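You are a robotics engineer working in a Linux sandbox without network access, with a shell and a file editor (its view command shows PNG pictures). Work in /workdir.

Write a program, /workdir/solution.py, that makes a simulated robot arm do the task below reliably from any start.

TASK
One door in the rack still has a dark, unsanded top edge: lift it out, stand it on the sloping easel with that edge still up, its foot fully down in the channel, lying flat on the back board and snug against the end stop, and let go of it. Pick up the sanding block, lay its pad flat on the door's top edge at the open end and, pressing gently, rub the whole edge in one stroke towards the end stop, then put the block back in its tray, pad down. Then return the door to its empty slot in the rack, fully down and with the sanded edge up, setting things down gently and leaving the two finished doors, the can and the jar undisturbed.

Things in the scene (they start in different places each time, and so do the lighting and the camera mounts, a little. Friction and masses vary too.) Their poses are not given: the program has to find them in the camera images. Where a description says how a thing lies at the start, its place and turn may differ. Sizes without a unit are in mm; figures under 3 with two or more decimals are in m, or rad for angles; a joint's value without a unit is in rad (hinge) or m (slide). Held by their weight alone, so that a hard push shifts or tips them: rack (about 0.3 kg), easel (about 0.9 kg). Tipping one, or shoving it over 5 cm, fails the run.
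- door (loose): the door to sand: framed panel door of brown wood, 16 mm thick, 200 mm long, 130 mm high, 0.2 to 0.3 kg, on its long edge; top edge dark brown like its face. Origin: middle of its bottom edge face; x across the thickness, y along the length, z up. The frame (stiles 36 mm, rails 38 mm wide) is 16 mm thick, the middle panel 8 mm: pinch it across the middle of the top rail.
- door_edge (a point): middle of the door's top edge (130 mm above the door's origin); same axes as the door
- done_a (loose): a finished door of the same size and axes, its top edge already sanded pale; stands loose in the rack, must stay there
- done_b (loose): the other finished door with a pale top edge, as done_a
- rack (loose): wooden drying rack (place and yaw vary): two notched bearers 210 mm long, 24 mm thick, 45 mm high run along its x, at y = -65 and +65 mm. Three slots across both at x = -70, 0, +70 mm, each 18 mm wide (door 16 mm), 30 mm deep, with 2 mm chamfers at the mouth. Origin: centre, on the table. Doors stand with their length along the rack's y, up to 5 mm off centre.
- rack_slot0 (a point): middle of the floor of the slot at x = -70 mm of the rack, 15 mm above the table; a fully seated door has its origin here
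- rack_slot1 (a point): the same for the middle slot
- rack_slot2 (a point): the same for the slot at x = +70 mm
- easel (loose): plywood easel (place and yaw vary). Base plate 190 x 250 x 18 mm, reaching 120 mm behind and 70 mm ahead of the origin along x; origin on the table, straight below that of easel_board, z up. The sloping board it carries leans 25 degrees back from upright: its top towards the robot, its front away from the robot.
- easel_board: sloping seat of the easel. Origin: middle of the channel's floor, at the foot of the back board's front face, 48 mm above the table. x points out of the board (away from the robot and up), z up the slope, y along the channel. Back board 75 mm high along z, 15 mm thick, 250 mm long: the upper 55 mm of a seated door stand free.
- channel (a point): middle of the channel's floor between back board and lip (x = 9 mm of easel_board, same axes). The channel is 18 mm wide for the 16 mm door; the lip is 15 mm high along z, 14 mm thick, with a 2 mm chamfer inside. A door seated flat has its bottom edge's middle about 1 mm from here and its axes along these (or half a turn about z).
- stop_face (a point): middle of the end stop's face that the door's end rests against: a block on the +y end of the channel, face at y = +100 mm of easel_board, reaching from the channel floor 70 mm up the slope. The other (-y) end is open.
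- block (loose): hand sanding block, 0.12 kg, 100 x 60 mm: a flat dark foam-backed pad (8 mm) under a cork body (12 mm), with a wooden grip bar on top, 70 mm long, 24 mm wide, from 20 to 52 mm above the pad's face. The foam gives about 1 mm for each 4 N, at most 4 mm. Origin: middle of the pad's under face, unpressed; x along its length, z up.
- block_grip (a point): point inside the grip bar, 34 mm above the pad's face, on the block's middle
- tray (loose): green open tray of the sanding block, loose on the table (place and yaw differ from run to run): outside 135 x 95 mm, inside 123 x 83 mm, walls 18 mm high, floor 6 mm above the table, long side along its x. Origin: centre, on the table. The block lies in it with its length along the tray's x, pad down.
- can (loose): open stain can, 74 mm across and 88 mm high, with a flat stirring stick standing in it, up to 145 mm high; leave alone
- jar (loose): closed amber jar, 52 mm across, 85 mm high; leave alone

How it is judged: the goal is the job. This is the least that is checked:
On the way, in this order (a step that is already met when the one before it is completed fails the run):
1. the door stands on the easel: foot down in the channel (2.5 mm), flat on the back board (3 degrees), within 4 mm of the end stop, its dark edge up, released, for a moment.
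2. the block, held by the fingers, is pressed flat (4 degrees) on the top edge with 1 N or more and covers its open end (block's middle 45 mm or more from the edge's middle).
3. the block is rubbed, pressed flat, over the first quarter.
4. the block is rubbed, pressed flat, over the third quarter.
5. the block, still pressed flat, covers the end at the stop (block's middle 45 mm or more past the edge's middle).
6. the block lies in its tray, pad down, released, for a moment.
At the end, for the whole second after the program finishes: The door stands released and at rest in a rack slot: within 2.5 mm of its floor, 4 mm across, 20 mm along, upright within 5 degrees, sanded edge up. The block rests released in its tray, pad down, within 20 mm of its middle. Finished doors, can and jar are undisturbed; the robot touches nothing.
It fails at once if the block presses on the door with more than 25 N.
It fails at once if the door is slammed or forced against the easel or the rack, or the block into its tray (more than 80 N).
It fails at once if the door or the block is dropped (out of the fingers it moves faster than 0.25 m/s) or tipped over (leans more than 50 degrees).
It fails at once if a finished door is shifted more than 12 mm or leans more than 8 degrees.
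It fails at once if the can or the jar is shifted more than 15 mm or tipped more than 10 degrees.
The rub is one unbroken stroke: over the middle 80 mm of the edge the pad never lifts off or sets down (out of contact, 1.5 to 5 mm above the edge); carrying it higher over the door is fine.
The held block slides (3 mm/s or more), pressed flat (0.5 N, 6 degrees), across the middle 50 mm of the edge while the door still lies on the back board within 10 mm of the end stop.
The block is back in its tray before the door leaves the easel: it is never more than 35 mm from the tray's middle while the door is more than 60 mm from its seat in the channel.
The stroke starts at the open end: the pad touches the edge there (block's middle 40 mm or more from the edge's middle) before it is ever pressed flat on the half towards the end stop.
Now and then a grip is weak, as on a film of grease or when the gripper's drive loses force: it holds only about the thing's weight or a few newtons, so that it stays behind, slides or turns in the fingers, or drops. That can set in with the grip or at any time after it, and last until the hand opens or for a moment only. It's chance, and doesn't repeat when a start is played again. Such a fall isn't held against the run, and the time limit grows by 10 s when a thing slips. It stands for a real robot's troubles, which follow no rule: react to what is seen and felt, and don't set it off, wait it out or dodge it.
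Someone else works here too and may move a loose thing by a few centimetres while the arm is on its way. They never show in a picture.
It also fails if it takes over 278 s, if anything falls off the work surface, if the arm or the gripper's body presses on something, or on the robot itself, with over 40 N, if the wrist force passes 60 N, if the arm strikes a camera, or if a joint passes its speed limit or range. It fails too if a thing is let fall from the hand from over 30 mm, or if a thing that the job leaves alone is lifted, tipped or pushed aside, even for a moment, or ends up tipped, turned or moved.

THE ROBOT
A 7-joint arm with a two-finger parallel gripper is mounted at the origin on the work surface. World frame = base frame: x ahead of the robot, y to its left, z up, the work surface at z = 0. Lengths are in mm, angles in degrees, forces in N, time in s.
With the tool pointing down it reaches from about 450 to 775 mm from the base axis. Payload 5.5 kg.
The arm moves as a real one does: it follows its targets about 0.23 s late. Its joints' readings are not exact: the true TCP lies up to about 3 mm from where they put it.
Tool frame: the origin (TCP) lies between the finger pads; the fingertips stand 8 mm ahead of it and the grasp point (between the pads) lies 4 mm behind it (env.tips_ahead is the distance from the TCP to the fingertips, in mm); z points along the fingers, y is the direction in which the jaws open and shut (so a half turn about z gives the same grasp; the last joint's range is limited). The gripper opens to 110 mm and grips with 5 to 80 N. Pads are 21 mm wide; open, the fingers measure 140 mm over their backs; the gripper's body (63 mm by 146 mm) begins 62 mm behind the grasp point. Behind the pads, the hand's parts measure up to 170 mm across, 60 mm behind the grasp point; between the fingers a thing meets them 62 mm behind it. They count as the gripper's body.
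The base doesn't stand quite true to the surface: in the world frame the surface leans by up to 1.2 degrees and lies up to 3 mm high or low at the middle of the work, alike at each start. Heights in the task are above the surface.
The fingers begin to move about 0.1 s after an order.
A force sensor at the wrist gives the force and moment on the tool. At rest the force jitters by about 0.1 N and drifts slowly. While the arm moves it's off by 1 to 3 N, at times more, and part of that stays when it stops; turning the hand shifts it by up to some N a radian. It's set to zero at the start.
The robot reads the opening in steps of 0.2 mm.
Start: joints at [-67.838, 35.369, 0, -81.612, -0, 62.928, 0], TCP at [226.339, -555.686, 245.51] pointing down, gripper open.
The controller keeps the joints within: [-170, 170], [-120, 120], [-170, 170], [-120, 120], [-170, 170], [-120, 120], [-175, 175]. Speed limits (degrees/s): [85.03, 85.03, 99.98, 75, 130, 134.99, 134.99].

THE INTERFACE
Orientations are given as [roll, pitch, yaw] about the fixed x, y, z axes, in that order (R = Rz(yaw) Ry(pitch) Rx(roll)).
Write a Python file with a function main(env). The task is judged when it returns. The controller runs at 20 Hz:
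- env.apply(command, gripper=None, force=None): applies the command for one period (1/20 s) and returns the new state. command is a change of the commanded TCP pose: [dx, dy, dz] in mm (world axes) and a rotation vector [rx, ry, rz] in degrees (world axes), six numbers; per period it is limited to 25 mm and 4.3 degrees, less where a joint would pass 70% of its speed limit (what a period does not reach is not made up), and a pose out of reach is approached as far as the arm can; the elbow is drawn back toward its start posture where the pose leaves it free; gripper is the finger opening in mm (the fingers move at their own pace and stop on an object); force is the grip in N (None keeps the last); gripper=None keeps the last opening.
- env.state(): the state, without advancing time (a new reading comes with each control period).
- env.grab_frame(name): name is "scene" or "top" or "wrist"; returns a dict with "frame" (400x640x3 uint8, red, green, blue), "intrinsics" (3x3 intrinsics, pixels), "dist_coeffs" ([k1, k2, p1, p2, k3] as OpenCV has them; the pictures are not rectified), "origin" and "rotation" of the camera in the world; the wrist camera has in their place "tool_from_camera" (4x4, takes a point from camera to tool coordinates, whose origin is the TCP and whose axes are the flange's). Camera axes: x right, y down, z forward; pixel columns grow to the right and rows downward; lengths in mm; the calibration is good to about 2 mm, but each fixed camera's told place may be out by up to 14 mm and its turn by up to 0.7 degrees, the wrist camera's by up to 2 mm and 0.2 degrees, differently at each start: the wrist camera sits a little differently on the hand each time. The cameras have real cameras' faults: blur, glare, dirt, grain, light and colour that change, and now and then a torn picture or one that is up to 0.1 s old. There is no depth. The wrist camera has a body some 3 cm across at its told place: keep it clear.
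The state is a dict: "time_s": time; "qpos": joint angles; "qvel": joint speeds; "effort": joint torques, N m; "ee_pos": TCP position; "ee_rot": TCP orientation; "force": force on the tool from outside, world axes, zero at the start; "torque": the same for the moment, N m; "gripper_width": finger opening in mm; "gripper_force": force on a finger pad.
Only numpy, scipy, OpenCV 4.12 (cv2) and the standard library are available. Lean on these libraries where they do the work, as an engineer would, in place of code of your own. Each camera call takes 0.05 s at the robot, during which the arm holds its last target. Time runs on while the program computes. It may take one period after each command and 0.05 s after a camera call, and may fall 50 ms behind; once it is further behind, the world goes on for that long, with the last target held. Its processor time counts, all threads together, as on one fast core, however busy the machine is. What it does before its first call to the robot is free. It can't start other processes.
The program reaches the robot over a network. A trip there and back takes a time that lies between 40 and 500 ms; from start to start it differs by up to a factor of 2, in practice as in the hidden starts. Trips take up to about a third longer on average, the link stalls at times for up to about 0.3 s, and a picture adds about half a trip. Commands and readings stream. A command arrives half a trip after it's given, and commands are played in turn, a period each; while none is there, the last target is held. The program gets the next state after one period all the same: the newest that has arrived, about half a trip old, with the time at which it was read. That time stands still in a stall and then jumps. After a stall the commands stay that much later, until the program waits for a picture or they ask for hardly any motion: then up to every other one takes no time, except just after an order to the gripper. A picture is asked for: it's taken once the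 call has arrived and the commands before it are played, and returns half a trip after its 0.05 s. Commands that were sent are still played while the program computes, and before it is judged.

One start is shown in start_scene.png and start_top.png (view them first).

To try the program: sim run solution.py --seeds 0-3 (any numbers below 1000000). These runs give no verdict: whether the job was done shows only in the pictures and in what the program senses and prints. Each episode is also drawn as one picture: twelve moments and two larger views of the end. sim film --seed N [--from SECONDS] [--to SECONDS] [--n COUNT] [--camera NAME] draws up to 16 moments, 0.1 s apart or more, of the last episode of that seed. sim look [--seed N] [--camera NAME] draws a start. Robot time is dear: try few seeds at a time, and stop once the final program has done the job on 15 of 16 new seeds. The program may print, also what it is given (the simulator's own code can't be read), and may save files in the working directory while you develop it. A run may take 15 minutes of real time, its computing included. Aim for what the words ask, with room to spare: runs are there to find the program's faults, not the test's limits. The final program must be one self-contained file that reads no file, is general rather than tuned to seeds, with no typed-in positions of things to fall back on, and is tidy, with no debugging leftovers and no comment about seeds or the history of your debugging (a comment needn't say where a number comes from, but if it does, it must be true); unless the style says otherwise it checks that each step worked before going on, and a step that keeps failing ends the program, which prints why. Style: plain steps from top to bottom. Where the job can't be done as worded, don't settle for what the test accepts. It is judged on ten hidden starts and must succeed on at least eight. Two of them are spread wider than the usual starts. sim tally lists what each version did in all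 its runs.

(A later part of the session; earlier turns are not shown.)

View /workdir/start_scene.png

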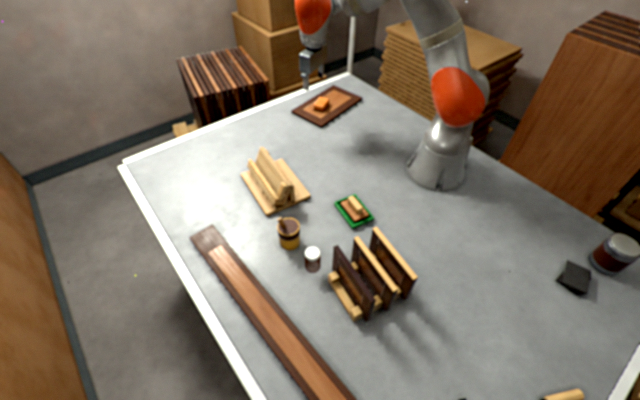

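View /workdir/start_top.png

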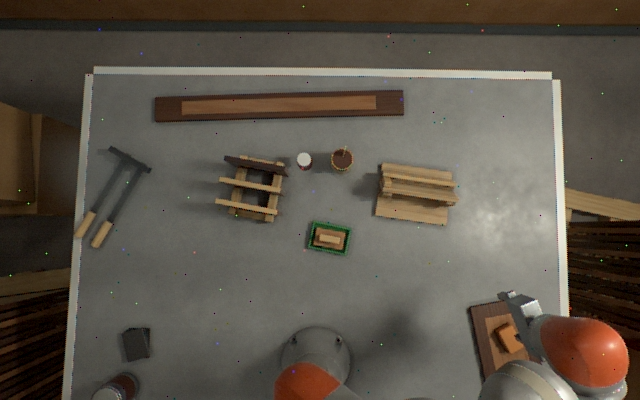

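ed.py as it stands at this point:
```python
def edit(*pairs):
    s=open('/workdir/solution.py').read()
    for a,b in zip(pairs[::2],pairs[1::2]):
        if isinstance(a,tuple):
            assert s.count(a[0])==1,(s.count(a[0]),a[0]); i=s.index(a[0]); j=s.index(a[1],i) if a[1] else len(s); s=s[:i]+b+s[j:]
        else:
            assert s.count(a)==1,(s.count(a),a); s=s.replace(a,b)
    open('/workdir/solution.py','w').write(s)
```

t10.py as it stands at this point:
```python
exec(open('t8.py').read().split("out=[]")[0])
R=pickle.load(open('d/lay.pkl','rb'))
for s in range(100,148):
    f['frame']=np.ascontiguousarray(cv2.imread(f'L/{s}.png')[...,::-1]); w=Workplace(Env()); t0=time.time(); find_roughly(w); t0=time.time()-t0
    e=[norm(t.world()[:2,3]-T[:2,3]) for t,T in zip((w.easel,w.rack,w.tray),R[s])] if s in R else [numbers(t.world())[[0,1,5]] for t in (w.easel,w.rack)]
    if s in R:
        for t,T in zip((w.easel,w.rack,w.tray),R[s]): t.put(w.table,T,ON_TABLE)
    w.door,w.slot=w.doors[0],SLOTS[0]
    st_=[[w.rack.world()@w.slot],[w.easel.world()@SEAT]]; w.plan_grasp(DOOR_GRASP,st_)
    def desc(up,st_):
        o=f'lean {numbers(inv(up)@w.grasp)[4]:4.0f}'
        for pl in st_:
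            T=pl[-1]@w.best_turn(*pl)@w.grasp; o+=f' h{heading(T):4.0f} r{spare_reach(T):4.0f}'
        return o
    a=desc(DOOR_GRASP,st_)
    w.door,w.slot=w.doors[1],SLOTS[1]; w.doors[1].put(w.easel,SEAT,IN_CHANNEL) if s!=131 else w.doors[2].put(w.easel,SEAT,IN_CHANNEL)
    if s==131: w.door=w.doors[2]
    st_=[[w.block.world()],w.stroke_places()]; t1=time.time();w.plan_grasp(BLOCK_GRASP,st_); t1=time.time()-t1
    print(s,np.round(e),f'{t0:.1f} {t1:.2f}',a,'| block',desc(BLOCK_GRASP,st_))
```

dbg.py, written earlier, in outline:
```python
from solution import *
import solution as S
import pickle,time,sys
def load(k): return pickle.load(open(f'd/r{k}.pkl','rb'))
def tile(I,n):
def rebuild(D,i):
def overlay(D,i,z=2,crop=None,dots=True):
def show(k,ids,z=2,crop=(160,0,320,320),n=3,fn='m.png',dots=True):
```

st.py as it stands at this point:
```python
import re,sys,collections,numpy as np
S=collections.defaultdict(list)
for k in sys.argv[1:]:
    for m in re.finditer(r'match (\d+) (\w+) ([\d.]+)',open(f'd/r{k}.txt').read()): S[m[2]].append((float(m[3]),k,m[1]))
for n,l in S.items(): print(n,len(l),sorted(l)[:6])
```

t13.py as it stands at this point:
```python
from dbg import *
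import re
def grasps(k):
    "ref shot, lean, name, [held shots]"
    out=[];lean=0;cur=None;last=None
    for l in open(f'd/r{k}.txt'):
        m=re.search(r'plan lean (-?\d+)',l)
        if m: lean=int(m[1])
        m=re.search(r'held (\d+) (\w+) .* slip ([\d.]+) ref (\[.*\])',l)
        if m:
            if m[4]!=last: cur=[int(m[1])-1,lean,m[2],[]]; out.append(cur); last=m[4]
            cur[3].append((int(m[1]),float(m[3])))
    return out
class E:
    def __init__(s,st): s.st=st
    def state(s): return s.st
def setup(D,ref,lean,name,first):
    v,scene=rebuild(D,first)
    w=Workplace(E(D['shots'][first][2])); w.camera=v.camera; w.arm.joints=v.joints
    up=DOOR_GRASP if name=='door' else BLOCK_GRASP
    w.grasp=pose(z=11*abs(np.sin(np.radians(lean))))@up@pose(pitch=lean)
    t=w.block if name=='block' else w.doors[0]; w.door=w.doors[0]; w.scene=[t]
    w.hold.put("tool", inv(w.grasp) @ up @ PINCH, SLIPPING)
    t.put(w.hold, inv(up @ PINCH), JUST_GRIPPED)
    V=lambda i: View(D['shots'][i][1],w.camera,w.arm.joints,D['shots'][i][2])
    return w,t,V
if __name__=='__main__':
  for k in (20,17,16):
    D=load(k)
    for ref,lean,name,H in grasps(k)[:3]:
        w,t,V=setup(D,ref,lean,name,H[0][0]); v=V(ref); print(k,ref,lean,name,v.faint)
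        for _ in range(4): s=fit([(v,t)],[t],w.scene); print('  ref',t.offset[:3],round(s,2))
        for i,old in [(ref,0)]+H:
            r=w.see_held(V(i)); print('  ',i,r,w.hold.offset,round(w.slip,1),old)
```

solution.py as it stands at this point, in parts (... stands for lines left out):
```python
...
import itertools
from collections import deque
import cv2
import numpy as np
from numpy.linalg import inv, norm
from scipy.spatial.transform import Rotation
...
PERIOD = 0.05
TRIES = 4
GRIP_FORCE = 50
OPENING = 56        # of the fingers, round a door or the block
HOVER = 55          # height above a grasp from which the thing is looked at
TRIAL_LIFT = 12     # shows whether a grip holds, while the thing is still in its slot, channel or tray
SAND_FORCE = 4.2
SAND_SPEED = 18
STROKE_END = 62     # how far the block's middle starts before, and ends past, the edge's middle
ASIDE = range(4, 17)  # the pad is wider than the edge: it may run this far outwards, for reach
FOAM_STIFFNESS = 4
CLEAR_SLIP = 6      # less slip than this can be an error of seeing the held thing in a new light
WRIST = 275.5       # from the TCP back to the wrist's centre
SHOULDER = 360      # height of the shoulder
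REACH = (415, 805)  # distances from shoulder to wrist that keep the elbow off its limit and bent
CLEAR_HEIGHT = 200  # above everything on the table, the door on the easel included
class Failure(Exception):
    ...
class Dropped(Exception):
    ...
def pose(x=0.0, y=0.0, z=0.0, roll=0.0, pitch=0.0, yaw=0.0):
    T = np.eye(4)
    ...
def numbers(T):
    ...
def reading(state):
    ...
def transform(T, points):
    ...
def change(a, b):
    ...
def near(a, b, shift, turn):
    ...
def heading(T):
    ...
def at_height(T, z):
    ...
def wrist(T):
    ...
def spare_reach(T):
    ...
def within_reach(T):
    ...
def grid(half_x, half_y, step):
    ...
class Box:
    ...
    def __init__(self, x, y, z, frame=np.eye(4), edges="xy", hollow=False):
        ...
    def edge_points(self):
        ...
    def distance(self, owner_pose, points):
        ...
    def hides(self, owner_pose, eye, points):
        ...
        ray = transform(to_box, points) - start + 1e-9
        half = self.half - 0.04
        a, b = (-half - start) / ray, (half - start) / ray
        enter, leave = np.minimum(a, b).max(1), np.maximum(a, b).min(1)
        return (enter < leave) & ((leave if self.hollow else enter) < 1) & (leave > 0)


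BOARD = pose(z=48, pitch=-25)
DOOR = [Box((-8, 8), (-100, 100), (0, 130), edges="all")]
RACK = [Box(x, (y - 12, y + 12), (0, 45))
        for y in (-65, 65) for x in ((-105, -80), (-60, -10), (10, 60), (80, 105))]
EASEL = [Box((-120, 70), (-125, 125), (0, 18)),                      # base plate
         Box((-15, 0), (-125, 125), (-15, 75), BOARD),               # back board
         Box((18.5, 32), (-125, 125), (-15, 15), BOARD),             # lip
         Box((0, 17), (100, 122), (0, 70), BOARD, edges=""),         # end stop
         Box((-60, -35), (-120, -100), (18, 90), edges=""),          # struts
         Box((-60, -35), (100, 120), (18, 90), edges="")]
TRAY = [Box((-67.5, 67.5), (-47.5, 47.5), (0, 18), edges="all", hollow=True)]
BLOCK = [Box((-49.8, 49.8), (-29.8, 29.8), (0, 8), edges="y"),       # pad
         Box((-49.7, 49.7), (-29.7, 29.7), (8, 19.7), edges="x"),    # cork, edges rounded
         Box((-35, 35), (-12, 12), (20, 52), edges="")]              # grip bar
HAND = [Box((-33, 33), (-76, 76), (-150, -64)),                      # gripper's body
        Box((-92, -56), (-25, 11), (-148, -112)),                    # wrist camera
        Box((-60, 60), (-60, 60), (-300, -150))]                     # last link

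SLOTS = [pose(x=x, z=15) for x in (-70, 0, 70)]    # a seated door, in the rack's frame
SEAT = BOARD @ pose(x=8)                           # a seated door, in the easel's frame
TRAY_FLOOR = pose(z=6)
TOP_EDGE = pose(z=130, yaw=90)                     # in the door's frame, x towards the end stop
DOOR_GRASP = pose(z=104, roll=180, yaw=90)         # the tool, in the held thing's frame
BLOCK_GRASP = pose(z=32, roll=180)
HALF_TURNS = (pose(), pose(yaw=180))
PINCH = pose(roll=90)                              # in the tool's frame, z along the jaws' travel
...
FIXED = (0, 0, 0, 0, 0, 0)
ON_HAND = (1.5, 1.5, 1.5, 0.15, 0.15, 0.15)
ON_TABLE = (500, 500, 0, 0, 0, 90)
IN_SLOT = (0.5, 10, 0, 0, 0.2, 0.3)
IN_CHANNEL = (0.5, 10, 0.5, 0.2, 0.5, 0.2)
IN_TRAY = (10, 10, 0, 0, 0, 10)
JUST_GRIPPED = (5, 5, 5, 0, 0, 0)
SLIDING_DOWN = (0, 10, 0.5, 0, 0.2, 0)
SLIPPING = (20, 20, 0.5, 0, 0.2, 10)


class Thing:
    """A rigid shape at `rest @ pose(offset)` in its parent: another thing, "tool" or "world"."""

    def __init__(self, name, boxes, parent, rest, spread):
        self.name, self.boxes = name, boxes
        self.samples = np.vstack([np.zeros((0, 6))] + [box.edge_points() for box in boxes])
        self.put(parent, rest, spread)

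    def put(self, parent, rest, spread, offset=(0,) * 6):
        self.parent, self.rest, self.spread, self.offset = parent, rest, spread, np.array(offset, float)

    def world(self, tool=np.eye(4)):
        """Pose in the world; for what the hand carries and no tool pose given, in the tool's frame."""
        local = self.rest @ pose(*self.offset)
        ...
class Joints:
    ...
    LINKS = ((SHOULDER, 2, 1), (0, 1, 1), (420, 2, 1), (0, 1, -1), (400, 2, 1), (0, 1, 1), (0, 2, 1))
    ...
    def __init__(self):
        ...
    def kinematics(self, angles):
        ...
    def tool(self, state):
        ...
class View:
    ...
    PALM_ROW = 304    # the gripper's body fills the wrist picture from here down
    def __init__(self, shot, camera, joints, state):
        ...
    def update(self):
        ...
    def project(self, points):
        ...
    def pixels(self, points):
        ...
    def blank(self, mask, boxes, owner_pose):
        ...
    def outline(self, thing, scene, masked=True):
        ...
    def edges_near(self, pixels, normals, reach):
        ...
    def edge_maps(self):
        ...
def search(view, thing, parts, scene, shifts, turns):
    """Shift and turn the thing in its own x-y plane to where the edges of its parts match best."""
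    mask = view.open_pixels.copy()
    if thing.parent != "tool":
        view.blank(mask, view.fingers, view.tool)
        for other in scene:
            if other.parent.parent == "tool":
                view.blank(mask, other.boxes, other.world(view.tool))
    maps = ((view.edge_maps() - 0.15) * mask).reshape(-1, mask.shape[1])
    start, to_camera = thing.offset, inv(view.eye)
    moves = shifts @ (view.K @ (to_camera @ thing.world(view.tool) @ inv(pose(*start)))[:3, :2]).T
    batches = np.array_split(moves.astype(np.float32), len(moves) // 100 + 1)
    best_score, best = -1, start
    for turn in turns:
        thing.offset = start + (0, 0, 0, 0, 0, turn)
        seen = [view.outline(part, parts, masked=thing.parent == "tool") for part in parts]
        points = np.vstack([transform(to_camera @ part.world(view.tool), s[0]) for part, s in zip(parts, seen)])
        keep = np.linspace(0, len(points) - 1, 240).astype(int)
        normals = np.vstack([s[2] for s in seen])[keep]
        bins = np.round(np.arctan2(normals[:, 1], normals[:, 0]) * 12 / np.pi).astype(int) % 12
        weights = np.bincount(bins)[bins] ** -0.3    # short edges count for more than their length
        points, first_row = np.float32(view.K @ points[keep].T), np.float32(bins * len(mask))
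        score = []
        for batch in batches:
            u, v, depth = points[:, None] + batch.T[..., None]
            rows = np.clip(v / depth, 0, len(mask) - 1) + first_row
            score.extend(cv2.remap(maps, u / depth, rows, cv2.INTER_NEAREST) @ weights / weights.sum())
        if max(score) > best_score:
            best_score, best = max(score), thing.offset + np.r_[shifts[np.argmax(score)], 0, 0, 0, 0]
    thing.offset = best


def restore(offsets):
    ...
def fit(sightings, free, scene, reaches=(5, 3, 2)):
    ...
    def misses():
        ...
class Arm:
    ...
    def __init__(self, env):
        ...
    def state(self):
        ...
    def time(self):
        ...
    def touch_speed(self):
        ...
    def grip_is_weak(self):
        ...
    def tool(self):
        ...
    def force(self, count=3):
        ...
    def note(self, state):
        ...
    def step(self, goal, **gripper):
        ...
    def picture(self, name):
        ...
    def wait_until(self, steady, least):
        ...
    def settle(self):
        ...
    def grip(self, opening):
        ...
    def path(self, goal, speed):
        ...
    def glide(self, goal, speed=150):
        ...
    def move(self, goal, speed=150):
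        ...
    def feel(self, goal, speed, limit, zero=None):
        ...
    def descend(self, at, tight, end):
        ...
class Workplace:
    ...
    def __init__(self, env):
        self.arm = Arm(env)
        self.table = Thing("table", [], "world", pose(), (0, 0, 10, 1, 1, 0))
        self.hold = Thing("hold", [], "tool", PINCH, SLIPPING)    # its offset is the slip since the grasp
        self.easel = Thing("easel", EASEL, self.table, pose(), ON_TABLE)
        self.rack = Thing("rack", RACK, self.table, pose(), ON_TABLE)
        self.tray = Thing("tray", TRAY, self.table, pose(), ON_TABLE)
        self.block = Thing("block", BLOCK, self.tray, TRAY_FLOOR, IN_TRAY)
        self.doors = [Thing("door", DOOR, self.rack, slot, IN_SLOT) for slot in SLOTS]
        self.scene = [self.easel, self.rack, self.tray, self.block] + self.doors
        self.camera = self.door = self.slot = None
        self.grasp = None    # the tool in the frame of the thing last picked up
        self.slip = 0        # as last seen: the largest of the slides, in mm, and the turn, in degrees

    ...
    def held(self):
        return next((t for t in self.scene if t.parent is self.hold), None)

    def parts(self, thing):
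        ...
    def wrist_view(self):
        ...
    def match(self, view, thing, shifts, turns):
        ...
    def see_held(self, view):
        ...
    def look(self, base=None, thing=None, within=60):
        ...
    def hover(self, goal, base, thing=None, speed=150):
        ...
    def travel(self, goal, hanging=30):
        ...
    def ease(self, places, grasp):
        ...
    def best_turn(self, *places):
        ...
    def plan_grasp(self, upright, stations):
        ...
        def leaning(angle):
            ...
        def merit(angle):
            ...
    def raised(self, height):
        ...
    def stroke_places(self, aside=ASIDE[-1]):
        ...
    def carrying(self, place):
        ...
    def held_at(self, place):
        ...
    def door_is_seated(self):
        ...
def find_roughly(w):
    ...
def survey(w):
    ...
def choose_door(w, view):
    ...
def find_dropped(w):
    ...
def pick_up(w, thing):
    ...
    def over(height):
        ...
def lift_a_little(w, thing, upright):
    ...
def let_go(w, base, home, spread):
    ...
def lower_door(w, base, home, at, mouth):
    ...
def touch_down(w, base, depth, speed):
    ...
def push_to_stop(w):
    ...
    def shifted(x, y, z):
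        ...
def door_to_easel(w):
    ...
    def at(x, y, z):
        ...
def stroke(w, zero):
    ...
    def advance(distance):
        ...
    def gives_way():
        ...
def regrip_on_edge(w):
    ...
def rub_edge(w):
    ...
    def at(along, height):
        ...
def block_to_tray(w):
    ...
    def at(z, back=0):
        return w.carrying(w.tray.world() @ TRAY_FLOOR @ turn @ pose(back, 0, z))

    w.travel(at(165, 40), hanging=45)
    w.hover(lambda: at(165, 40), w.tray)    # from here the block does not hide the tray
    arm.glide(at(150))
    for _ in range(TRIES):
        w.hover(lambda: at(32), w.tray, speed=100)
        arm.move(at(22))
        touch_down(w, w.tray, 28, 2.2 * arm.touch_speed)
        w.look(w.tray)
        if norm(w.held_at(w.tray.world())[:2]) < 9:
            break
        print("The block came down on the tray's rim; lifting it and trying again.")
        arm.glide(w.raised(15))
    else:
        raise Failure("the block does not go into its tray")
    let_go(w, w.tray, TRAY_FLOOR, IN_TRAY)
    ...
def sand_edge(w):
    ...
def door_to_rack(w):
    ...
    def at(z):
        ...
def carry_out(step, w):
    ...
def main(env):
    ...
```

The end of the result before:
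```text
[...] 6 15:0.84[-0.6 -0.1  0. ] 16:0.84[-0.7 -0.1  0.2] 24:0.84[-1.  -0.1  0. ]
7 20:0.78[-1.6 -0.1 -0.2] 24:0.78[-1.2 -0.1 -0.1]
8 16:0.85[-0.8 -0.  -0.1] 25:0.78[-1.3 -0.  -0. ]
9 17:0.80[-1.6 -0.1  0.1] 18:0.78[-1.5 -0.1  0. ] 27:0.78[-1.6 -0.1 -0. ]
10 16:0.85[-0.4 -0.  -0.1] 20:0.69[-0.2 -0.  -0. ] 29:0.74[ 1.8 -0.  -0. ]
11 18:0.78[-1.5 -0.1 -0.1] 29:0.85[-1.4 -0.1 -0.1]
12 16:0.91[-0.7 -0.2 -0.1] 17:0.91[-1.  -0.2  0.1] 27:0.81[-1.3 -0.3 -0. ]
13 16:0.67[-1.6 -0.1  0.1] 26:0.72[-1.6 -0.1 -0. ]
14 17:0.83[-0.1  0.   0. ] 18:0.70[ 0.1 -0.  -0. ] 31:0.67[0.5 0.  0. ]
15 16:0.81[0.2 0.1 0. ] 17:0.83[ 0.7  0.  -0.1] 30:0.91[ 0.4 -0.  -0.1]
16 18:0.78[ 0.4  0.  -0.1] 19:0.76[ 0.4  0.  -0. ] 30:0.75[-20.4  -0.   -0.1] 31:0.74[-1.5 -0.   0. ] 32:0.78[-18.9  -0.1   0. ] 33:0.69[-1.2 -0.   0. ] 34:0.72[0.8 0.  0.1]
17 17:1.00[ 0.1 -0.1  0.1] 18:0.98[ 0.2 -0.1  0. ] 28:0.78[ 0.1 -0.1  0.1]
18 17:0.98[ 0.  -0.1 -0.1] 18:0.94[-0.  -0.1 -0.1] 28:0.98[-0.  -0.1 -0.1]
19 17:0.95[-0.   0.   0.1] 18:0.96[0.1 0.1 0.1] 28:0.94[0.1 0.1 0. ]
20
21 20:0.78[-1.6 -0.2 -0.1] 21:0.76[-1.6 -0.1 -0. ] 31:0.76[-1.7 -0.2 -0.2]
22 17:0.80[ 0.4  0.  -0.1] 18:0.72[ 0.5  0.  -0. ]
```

```bash
cd /workdir && python - <<'E'
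from ed import edit
edit(('BLOCK = [Box((-49.8','HAND = ['),'''BLOCK = block_boxes(cork="xy", bar="xy")
HELD_BLOCK = block_boxes(cork="x", bar="")                           # close up, rounded ends mislead
''',
'''BOARD = pose(z=48, pitch=-25)
''','''def block_boxes(cork, bar):
    """Pad, cork and grip bar, the latter two with these edges; they are rounded, so they look smaller."""
    return [Box((-49.8, 49.8), (-29.8, 29.8), (0, 8), edges="y"),
            Box((-49.7, 49.7), (-29.7, 29.7), (8, 19.7), edges=cork),
            Box((-34.2, 34.2), (-11.5, 11.5), (20, 51), edges=bar)]


BOARD = pose(z=48, pitch=-25)
''',
'''    def __init__(self, name, boxes, parent, rest, spread):
        self.name, self.boxes = name, boxes
        self.samples = np.vstack([np.zeros((0, 6))] + [box.edge_points() for box in boxes])
        self.put(parent, rest, spread)

''','''    def __init__(self, name, boxes, parent, rest, spread, held_boxes=None):
        self.name, self.boxes = name, boxes
        self.edge_points = [np.vstack([np.zeros((0, 6))] + [box.edge_points() for box in shape])
                            for shape in (boxes, held_boxes or boxes)]
        self.put(parent, rest, spread)

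    @property
    def is_held(self):
        return isinstance(self.parent, Thing) and self.parent.parent == "tool"

    @property
    def samples(self):
        return self.edge_points[self.is_held]

''',
'if other.parent.parent == "tool":','if other.is_held:',
'if t.parent is self.hold), None)','if t.is_held), None)',
'TRAY_FLOOR, IN_TRAY)\n        self.doors','TRAY_FLOOR, IN_TRAY, HELD_BLOCK)\n        self.doors')
E
sed -n 138,175p solution.py; python t10.py | cut -c1-22 | tr '\n' ';'; cat solution.py wrap.py > dev.py; sim run dev.py --seeds 142,20 2>&1 | tail -20
```

```text
        return (norm(np.maximum(out, 0), axis=1) + np.minimum(out.max(1), 0)).min()

    def hides(self, owner_pose, eye, points):
        """Which of the points lie behind the box, seen from the eye."""
        to_box = inv(owner_pose @ self.frame)
        start = transform(to_box, eye)
        ray = transform(to_box, points) - start + 1e-9
        half = self.half - 0.04
        a, b = (-half - start) / ray, (half - start) / ray
        enter, leave = np.minimum(a, b).max(1), np.maximum(a, b).min(1)
        return (enter < leave) & ((leave if self.hollow else enter) < 1) & (leave > 0)


def block_boxes(cork, bar):
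    """Pad, cork and grip bar, the latter two with these edges; they are rounded, so they look smaller."""
    return [Box((-49.8, 49.8), (-29.8, 29.8), (0, 8), edges="y"),
            Box((-49.7, 49.7), (-29.7, 29.7), (8, 19.7), edges=cork),
            Box((-34.2, 34.2), (-11.5, 11.5), (20, 51), edges=bar)]


BOARD = pose(z=48, pitch=-25)
DOOR = [Box((-8, 8), (-100, 100), (0, 130), edges="all")]
RACK = [Box(x, (y - 12, y + 12), (0, 45))
        for y in (-65, 65) for x in ((-105, -80), (-60, -10), (10, 60), (80, 105))]
EASEL = [Box((-120, 70), (-125, 125), (0, 18)),                      # base plate
         Box((-15, 0), (-125, 125), (-15, 75), BOARD),               # back board
         Box((18.5, 32), (-125, 125), (-15, 15), BOARD),             # lip
         Box((0, 17), (100, 122), (0, 70), BOARD, edges=""),         # end stop
         Box((-60, -35), (-120, -100), (18, 90), edges=""),          # struts
         Box((-60, -35), (100, 120), (18, 90), edges="")]
TRAY = [Box((-67.5, 67.5), (-47.5, 47.5), (0, 18), edges="all", hollow=True)]
BLOCK = block_boxes(cork="xy", bar="xy")
HELD_BLOCK = block_boxes(cork="x", bar="")                           # close up, rounded ends mislead
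HAND = [Box((-33, 33), (-76, 76), (-150, -64)),                      # gripper's body
        Box((-92, -56), (-25, 11), (-148, -112)),                    # wrist camera
        Box((-60, 60), (-60, 60), (-300, -150))]                     # last link

SLOTS = [pose(x=x, z=15) for x in (-70, 0, 70)]    # a seated door, in the rack's frame
[array([-175.7,   -0.6;100 [4. 2. 1.] 1.7 0.0;101 [ 2.  2. 10.] 0.3 ;102 [4. 2. 2.] 0.3 0.0;103 [4. 2. 2.] 0.3 0.0;104 [5. 1. 2.] 0.3 0.0;105 [1. 2. 2.] 0.3 0.0;106 [3. 3. 4.] 0.3 0.0;107 [3. 4. 3.] 0.3 0.0;108 [4. 1. 1.] 0.4 0.0;109 [2. 1. 4.] 0.3 0.0;110 [3. 3. 3.] 0.3 0.0;111 [5. 3. 1.] 0.3 0.0;112 [3. 5. 3.] 0.3 0.0;113 [1. 5. 3.] 0.3 0.0;114 [4. 1. 3.] 0.3 0.0;115 [3. 5. 2.] 0.3 0.0;116 [6. 4. 3.] 0.3 0.0;117 [1. 2. 2.] 0.3 0.0;118 [2. 2. 2.] 0.3 0.0;119 [2. 3. 7.] 0.3 0.0;120 [2. 2. 1.] 0.3 0.0;121 [3. 3. 1.] 0.3 0.0;122 [4. 1. 2.] 0.3 0.0;123 [[ 488. -232.   -6; [ 616.  184.   -6.]] ;124 [3. 2. 4.] 0.3 0.0;125 [4. 2. 2.] 0.3 0.0;126 [5. 2. 5.] 0.3 0.0;127 [5. 3. 2.] 0.3 0.0;128 [5. 3. 3.] 0.3 0.0;129 [4. 4. 4.] 0.3 0.0;130 [2. 1. 3.] 0.3 0.0;131 [4. 7. 5.] 0.3 0.0;132 [5. 6. 1.] 0.3 0.0;133 [4. 3. 1.] 0.3 0.0;134 [1. 3. 2.] 0.3 0.0;135 [3. 5. 3.] 0.3 0.0;136 [2. 2. 5.] 0.3 0.0;137 [2. 2. 1.] 0.3 0.0;138 [5. 5. 6.] 0.3 0.0;139 [5. 2. 2.] 0.3 0.0;140 [2. 6. 3.] 0.3 0.0;141 [4. 4. 2.] 0.3 0.0;142 [5. 3. 2.] 0.3 0.0;143 [2. 5. 3.] 0.3 0.0;144 [4. 5. 7.] 0.4 0.0;145 [7. 2. 1.] 0.3 0.0;146 [5. 3. 8.] 0.3 0.0;147 [4. 5. 5.] 0.3 0.0;seed 142: ran (158.3 s, 6.1 s of it while the program computed)
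  peaks (forces smoothed over 0.04 s; joint_speed as a share of its limit): {'wrist_N': 12.66, 'joint_speed': 0.52}
  printed:
    Done: the edge is sanded, the block is in its tray and the door is in its slot.
    log 24
seed 20: ran (148.66 s, 5.28 s of it while the program computed)
  peaks (forces smoothed over 0.04 s; joint_speed as a share of its limit): {'wrist_N': 10.91, 'joint_speed': 0.52}; upsets: ['easel was moved 26 mm at 3.5 s']
  printed:
    Done: the edge is sanded, the block is in its tray and the door is in its slot.
    log 23
seed 20 drawn, picture: /workdir/pics/film_27_20.png
seed 142 drawn, picture: /workdir/pics/film_27_142.png
2 run
```

```bash
cd /workdir && cat > audit.py <<'E'
from dbg import *
import re
for k in map(int,sys.argv[1:]):
    D=load(k); T=open(f'd/r{k}.txt').read().splitlines(); tm=lambda l:float(l.split()[0])
    try:
        t0=[tm(l) for l in T if '>> stroke' in l][0]
        after=[l for l in T if tm(l)>t0 and ' easel ' in l][0]; t1=tm(after); i=int(after.split()[2])
    except IndexError: print(k,'no stroke'); continue
    sn=[s for s in D['snaps'] if s[0]==i][-1]; J=Joints(); J.offset=sn[1][1]
    things=sn[2]; easel=things[0][1]; door=min((t[1] for t in things[4:]),key=lambda M:norm(M[:2,3]-easel[:2,3])); edge=door@TOP_EDGE
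    inhand=inv(J.tool(D['shots'][i][2]))@things[3][1]
    L=[l[0] for l in D['log']]; z=np.mean([s['force'] for s in L if t1+1.2<s['time_s']<t1+1.6],0)
    tf=[float(l.split()[3]) for l in T if 'feel from' in l and tm(l)<=t0][-1]
    z=np.mean([s['force'] for s in L if tf-.3<s['time_s']<tf+.1],0)
    L=[s for s in L if t0+2<s['time_s']<t1-.5]
    P=np.array([numbers(inv(edge)@J.tool(s)@inhand) for s in L]); F=np.array([(s['force']-z)@edge[:3,2] for s in L])
    f=lambda a:f'{a.min():.1f}..{a.max():.1f}'
    dm=[l for l in T if 'match' in l and ' door ' in l]; bm=[l for l in T if 'match' in l and ' block ' in l]
    seat=[l for l in dm if tm(l)<t0][-1]; back=[l for l in dm if tm(l)>t1][:1]
    g=lambda l:' '.join(re.search(r'\[(.*)\]',l)[1].split())
    print(k,'along',f(P[:,0]),'aside',f(P[:,1]),'z',f(P[:,2]),'tilt %.1f'%np.abs(P[:,3:5]).max(),'F',f(F),'maxslip',max(float(x) for x in re.findall(r'slip ([\d.]+)','\n'.join(T))),'lean',re.findall(r'plan lean (\S+)','\n'.join(T)),'trip',re.search(r'trip (\d.\d\d)','\n'.join(T))[1])
    print('    seat',g(seat),'| after',*map(g,back),'| block',g(bm[-1]),'| slot',g(dm[-1]))
E
python audit.py 23 24
```

View /workdir/pics/film_27_142.png

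```text
23 along -63.2..60.2 aside -4.8..-4.5 z -0.0..0.2 tilt 0.1 F 3.6..4.9 maxslip 3.0 lean ['0', '0', '0'] trip 0.15
    seat -0.03 -0.24 -0.01 0. -0.06 -0. | after -0.04 -0.37 -0.05 0.01 -0.1 -0.01 | block -0.17 0.09 0. 0. 0. 0.05 | slot -0.04 0.16 0.1 0.01 -0.09 -0.04
24 along -61.9..61.4 aside -12.4..-11.7 z -0.7..-0.3 tilt 0.2 F 3.7..4.9 maxslip 4.1 lean ['20', '20', '20'] trip 0.16
    seat 0.37 0.48 -0. 0. 0.83 0.05 | after -0.02 0.2 -0.08 0. -0.05 -0.05 | block -0.26 0.05 0. 0. 0. 0.02 | slot -0.2 0.22 0.09 -0.05 -0.41 -0.02
```

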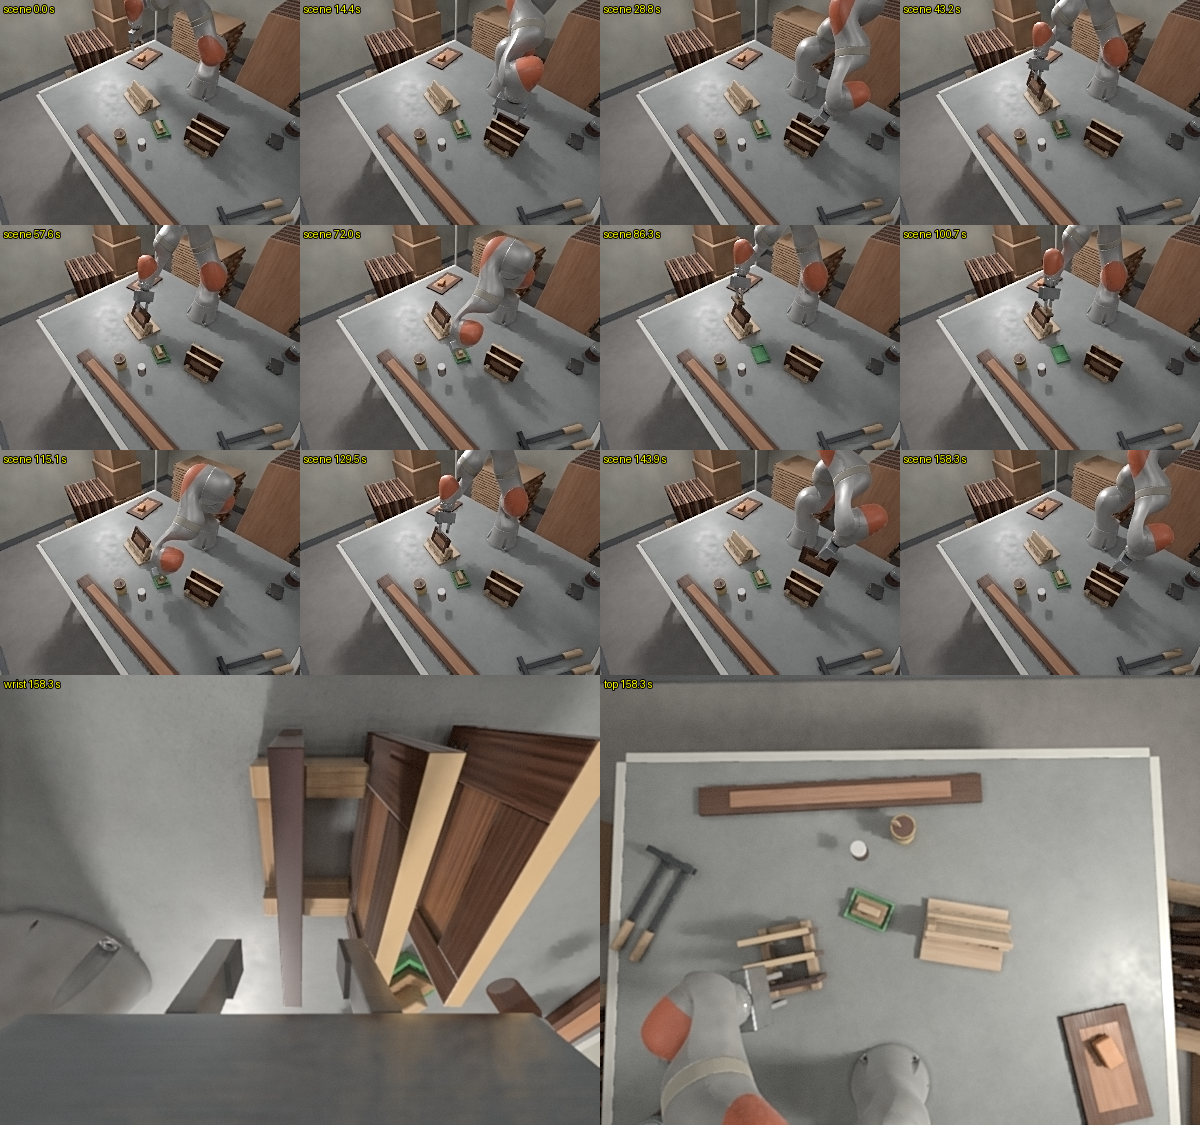

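```bash
cd /workdir && cat > lose.py <<'E'

# development only: leave the door behind in its slot once, and the block on the table once
_pu=pick_up; _done=set()
def pick_up(w,thing):
    _pu(w,thing)
    if thing.name in _done: return
    _done.add(thing.name); arm=w.arm
    if thing is w.door: arm.move(w.raised(-11.5),10)
    else:
        arm.move(w.raised(40)); d=w.rack.world()[:3,3]-w.easel.world()[:3,3]
        r=arm.aim[:3,3]*(1,1,0); r=r/norm(r)*(-130 if norm(r)>570 else 130)
        arm.move(pose(*r,)@arm.aim@pose(yaw=20)); arm.move(w.raised(-48),40); arm.feel(w.raised(-16),3,2.5)
    arm.grip(OPENING); arm.move(w.raised(60)); arm.grip(0); raise Dropped
E
cat solution.py wrap.py lose.py > dev2.py; sim run dev2.py --seeds 21 2>&1 | tail; grep -v feel d/r25.txt | cut -c1-130 | sed -n 9,75p
```

```text
seed 21: ran (213.68 s, 5.62 s of it while the program computed)
  peaks (forces smoothed over 0.04 s; joint_speed as a share of its limit): {'wrist_N': 15.67, 'joint_speed': 0.61}
  printed:
    The door dropped out of the fingers; looking for it.
    The block dropped out of the fingers; looking for it.
    The grip on the door did not hold; gripping it again.
    Done: the edge is sanded, the block is in its tray and the door is in its slot.
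    log 25
seed 21 drawn, picture: /workdir/pics/film_28_21.png
1 run
  19.4 >> pick_up
  19.4   plan lean 8 [(260, 163), (103, 35)]
  22.7   match 9 rack 0.99 [ 0.   -0.21  0.09] 0.16s
  22.7   match 9 door 1.00 [-0.07  5.12  0.    0.   -0.02 -0.11] 0.04s
  30.4   match 10 rack 0.95 [ 0.17 -0.02  0.03] 0.17s
  30.4   match 10 door 1.00 [-0.17  5.05  0.    0.   -0.06 -0.02] 0.03s
  33.1   held 12 door True 1.00 [ 0.   -0.19  0.01  0.  ] slip 0.2 ref [0.33 0.18 0.71] F 50
  37.8 >> find_dropped
  42.1   match 13 rack 0.92 [-0.22 -0.01 -0.11] 0.70s
  42.1   match 13 door 1.00 [-0.06  4.89  0.04  0.   -0.12 -0.01] 0.12s
  42.1 >> pick_up
  42.1   plan lean 8 [(260, 163), (103, 35)]
  43.7   match 14 rack 0.96 [ 0.08 -0.18  0.01] 0.17s
  43.7   match 14 door 1.00 [-0.08  4.99  0.05  0.   -0.19 -0.03] 0.04s
  51.5   match 15 rack 0.95 [0.2  0.14 0.08] 0.14s
  51.5   match 15 door 1.00 [-0.12  5.01  0.23  0.03 -0.25  0.04] 0.05s
  54.2   held 17 door True 0.98 [ 0.   -0.11 -0.    0.  ] slip 0.1 ref [ 0.33 -0.07  0.66] F 50
  61.4   held 18 door True 1.00 [ 0.   -0.93  0.12  0.  ] slip 0.9 ref [ 0.33 -0.07  0.66] F 50
  61.4   match 18 easel 1.00 [-0.02 -0.4   0.05] 0.05s
  63.7   held 19 door True 1.00 [ 0.   -0.72  0.11  0.  ] slip 0.7 ref [ 0.33 -0.07  0.66] F 50
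  63.7   match 19 easel 0.98 [0.02 0.04 0.  ] 0.04s
  63.7 >> lower_door
  65.3   held 20 door True 1.00 [ 0.   -0.41  0.11  0.  ] slip 0.4 ref [ 0.33 -0.07  0.66] F 50
  65.3   match 20 easel 0.98 [-0.05 -0.    0.  ] 0.04s
  70.8 >> push_to_stop
  77.0 >> let_go
  79.5   match 21 easel 0.95 [ 0.47  0.62 -0.08] 0.10s
  79.5   match 21 door 1.00 [-0.06 -0.6  -0.05  0.01 -0.12  0.01] 0.05s
  79.5 >> pick_up
  79.5   plan lean 16 [(186, 127), (107, 21)]
  85.3   match 22 tray 1.00 [ -8.95 -15.12   0.55] 0.13s
  85.3   match 22 block 0.96 [9.53 2.8  0.   0.   0.   1.72] 0.08s
  86.7   match 23 tray 1.00 [ 0.1  -0.01  0.1 ] 0.05s
  86.7   match 23 block 0.96 [9.36 2.73 0.   0.   0.   1.74] 0.04s
  94.2   match 24 tray 1.00 [-0.04 -0.03  0.01] 0.04s
  96.7   match 26 hold 1.00 [ 2.05  0.27  0.04  0.   -0.01  0.53] 0.04s
  96.7   held 26 block True 1.00 [0. 0. 0. 0.] slip 2.0 ref [-0.48 -0.03  0.31] F 50
 109.0 >> find_dropped
 113.9   match 27 block 0.95 [ -2.93  -7.39 -10.7 ] 0.77s
 113.9 >> pick_up
 113.9   plan lean 20 [(169, 118), (108, 34)]
 117.7   match 28 block 0.83 [-0.07  0.29 -0.09] 0.47s
 127.8   match 31 hold 1.00 [ 0.02  0.06  0.03  0.   -0.01  0.08] 0.03s
 127.8   held 31 block True 1.00 [0. 0. 0. 0.] slip 0.1 ref [ 0.69 -0.1  -0.29] F 50
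 127.8 >> rub_edge
 133.9   match 32 hold 1.00 [-0.3  -0.63  0.08  0.    0.01  0.47] 0.04s
 133.9   held 32 block True 1.00 [0. 0. 0. 0.] slip 0.6 ref [ 0.69 -0.1  -0.29] F 50
 133.9   match 32 easel 1.00 [-0.27 -0.3   0.09] 0.11s
 133.9   match 32 door 1.00 [-0.03  0.01 -0.04  0.09 -0.08 -0.01] 0.06s
 136.0   match 33 hold 0.94 [ 0.25  0.5  -0.15  0.   -0.    1.09] 0.18s
 136.0   held 33 block True 0.94 [0. 0. 0. 0.] slip 1.1 ref [ 0.69 -0.1  -0.29] F 50
 136.0   match 33 easel 0.84 [ 0.7  -2.58  0.02] 0.20s
 142.8 >> stroke
 152.8   match 34 hold 0.94 [-0.52 -1.12  0.01  0.    0.01 -1.05] 0.28s
 152.8   held 34 block True 0.94 [0. 0. 0. 0.] slip 1.1 ref [ 0.69 -0.1  -0.29] F 50
 152.8   match 34 easel 1.00 [-0.62  2.88 -0.08] 0.10s
 153.5 >> block_to_tray
 158.0   match 35 hold 1.00 [ 0.06  0.12  0.06  0.   -0.    0.33] 0.04s
 158.0   held 35 block True 1.00 [0. 0. 0. 0.] slip 0.3 ref [ 0.69 -0.1  -0.29] F 50
 158.0   match 35 tray 1.00 [-0.08 -0.19 -0.01] 0.04s
 160.8   match 36 hold 1.00 [-0.63 -1.07  0.21  0.    0.01  0.39] 0.03s
 160.8   held 36 block True 1.00 [0. 0. 0. 0.] slip 1.1 ref [ 0.69 -0.1  -0.29] F 50
 160.8   match 36 tray 1.00 [-0.07  0.19 -0.03] 0.02s
 168.9   match 37 hold 1.00 [ 0.04 -0.55  0.06  0.    0.    0.61] 0.03s
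 168.9   held 37 block True 1.00 [0. 0. 0. 0.] slip 0.6 ref [ 0.69 -0.1  -0.29] F 50
 168.9   match 37 tray 0.95 [ 0.09  0.01 -0.08] 0.13s
 168.9 >> let_go
```

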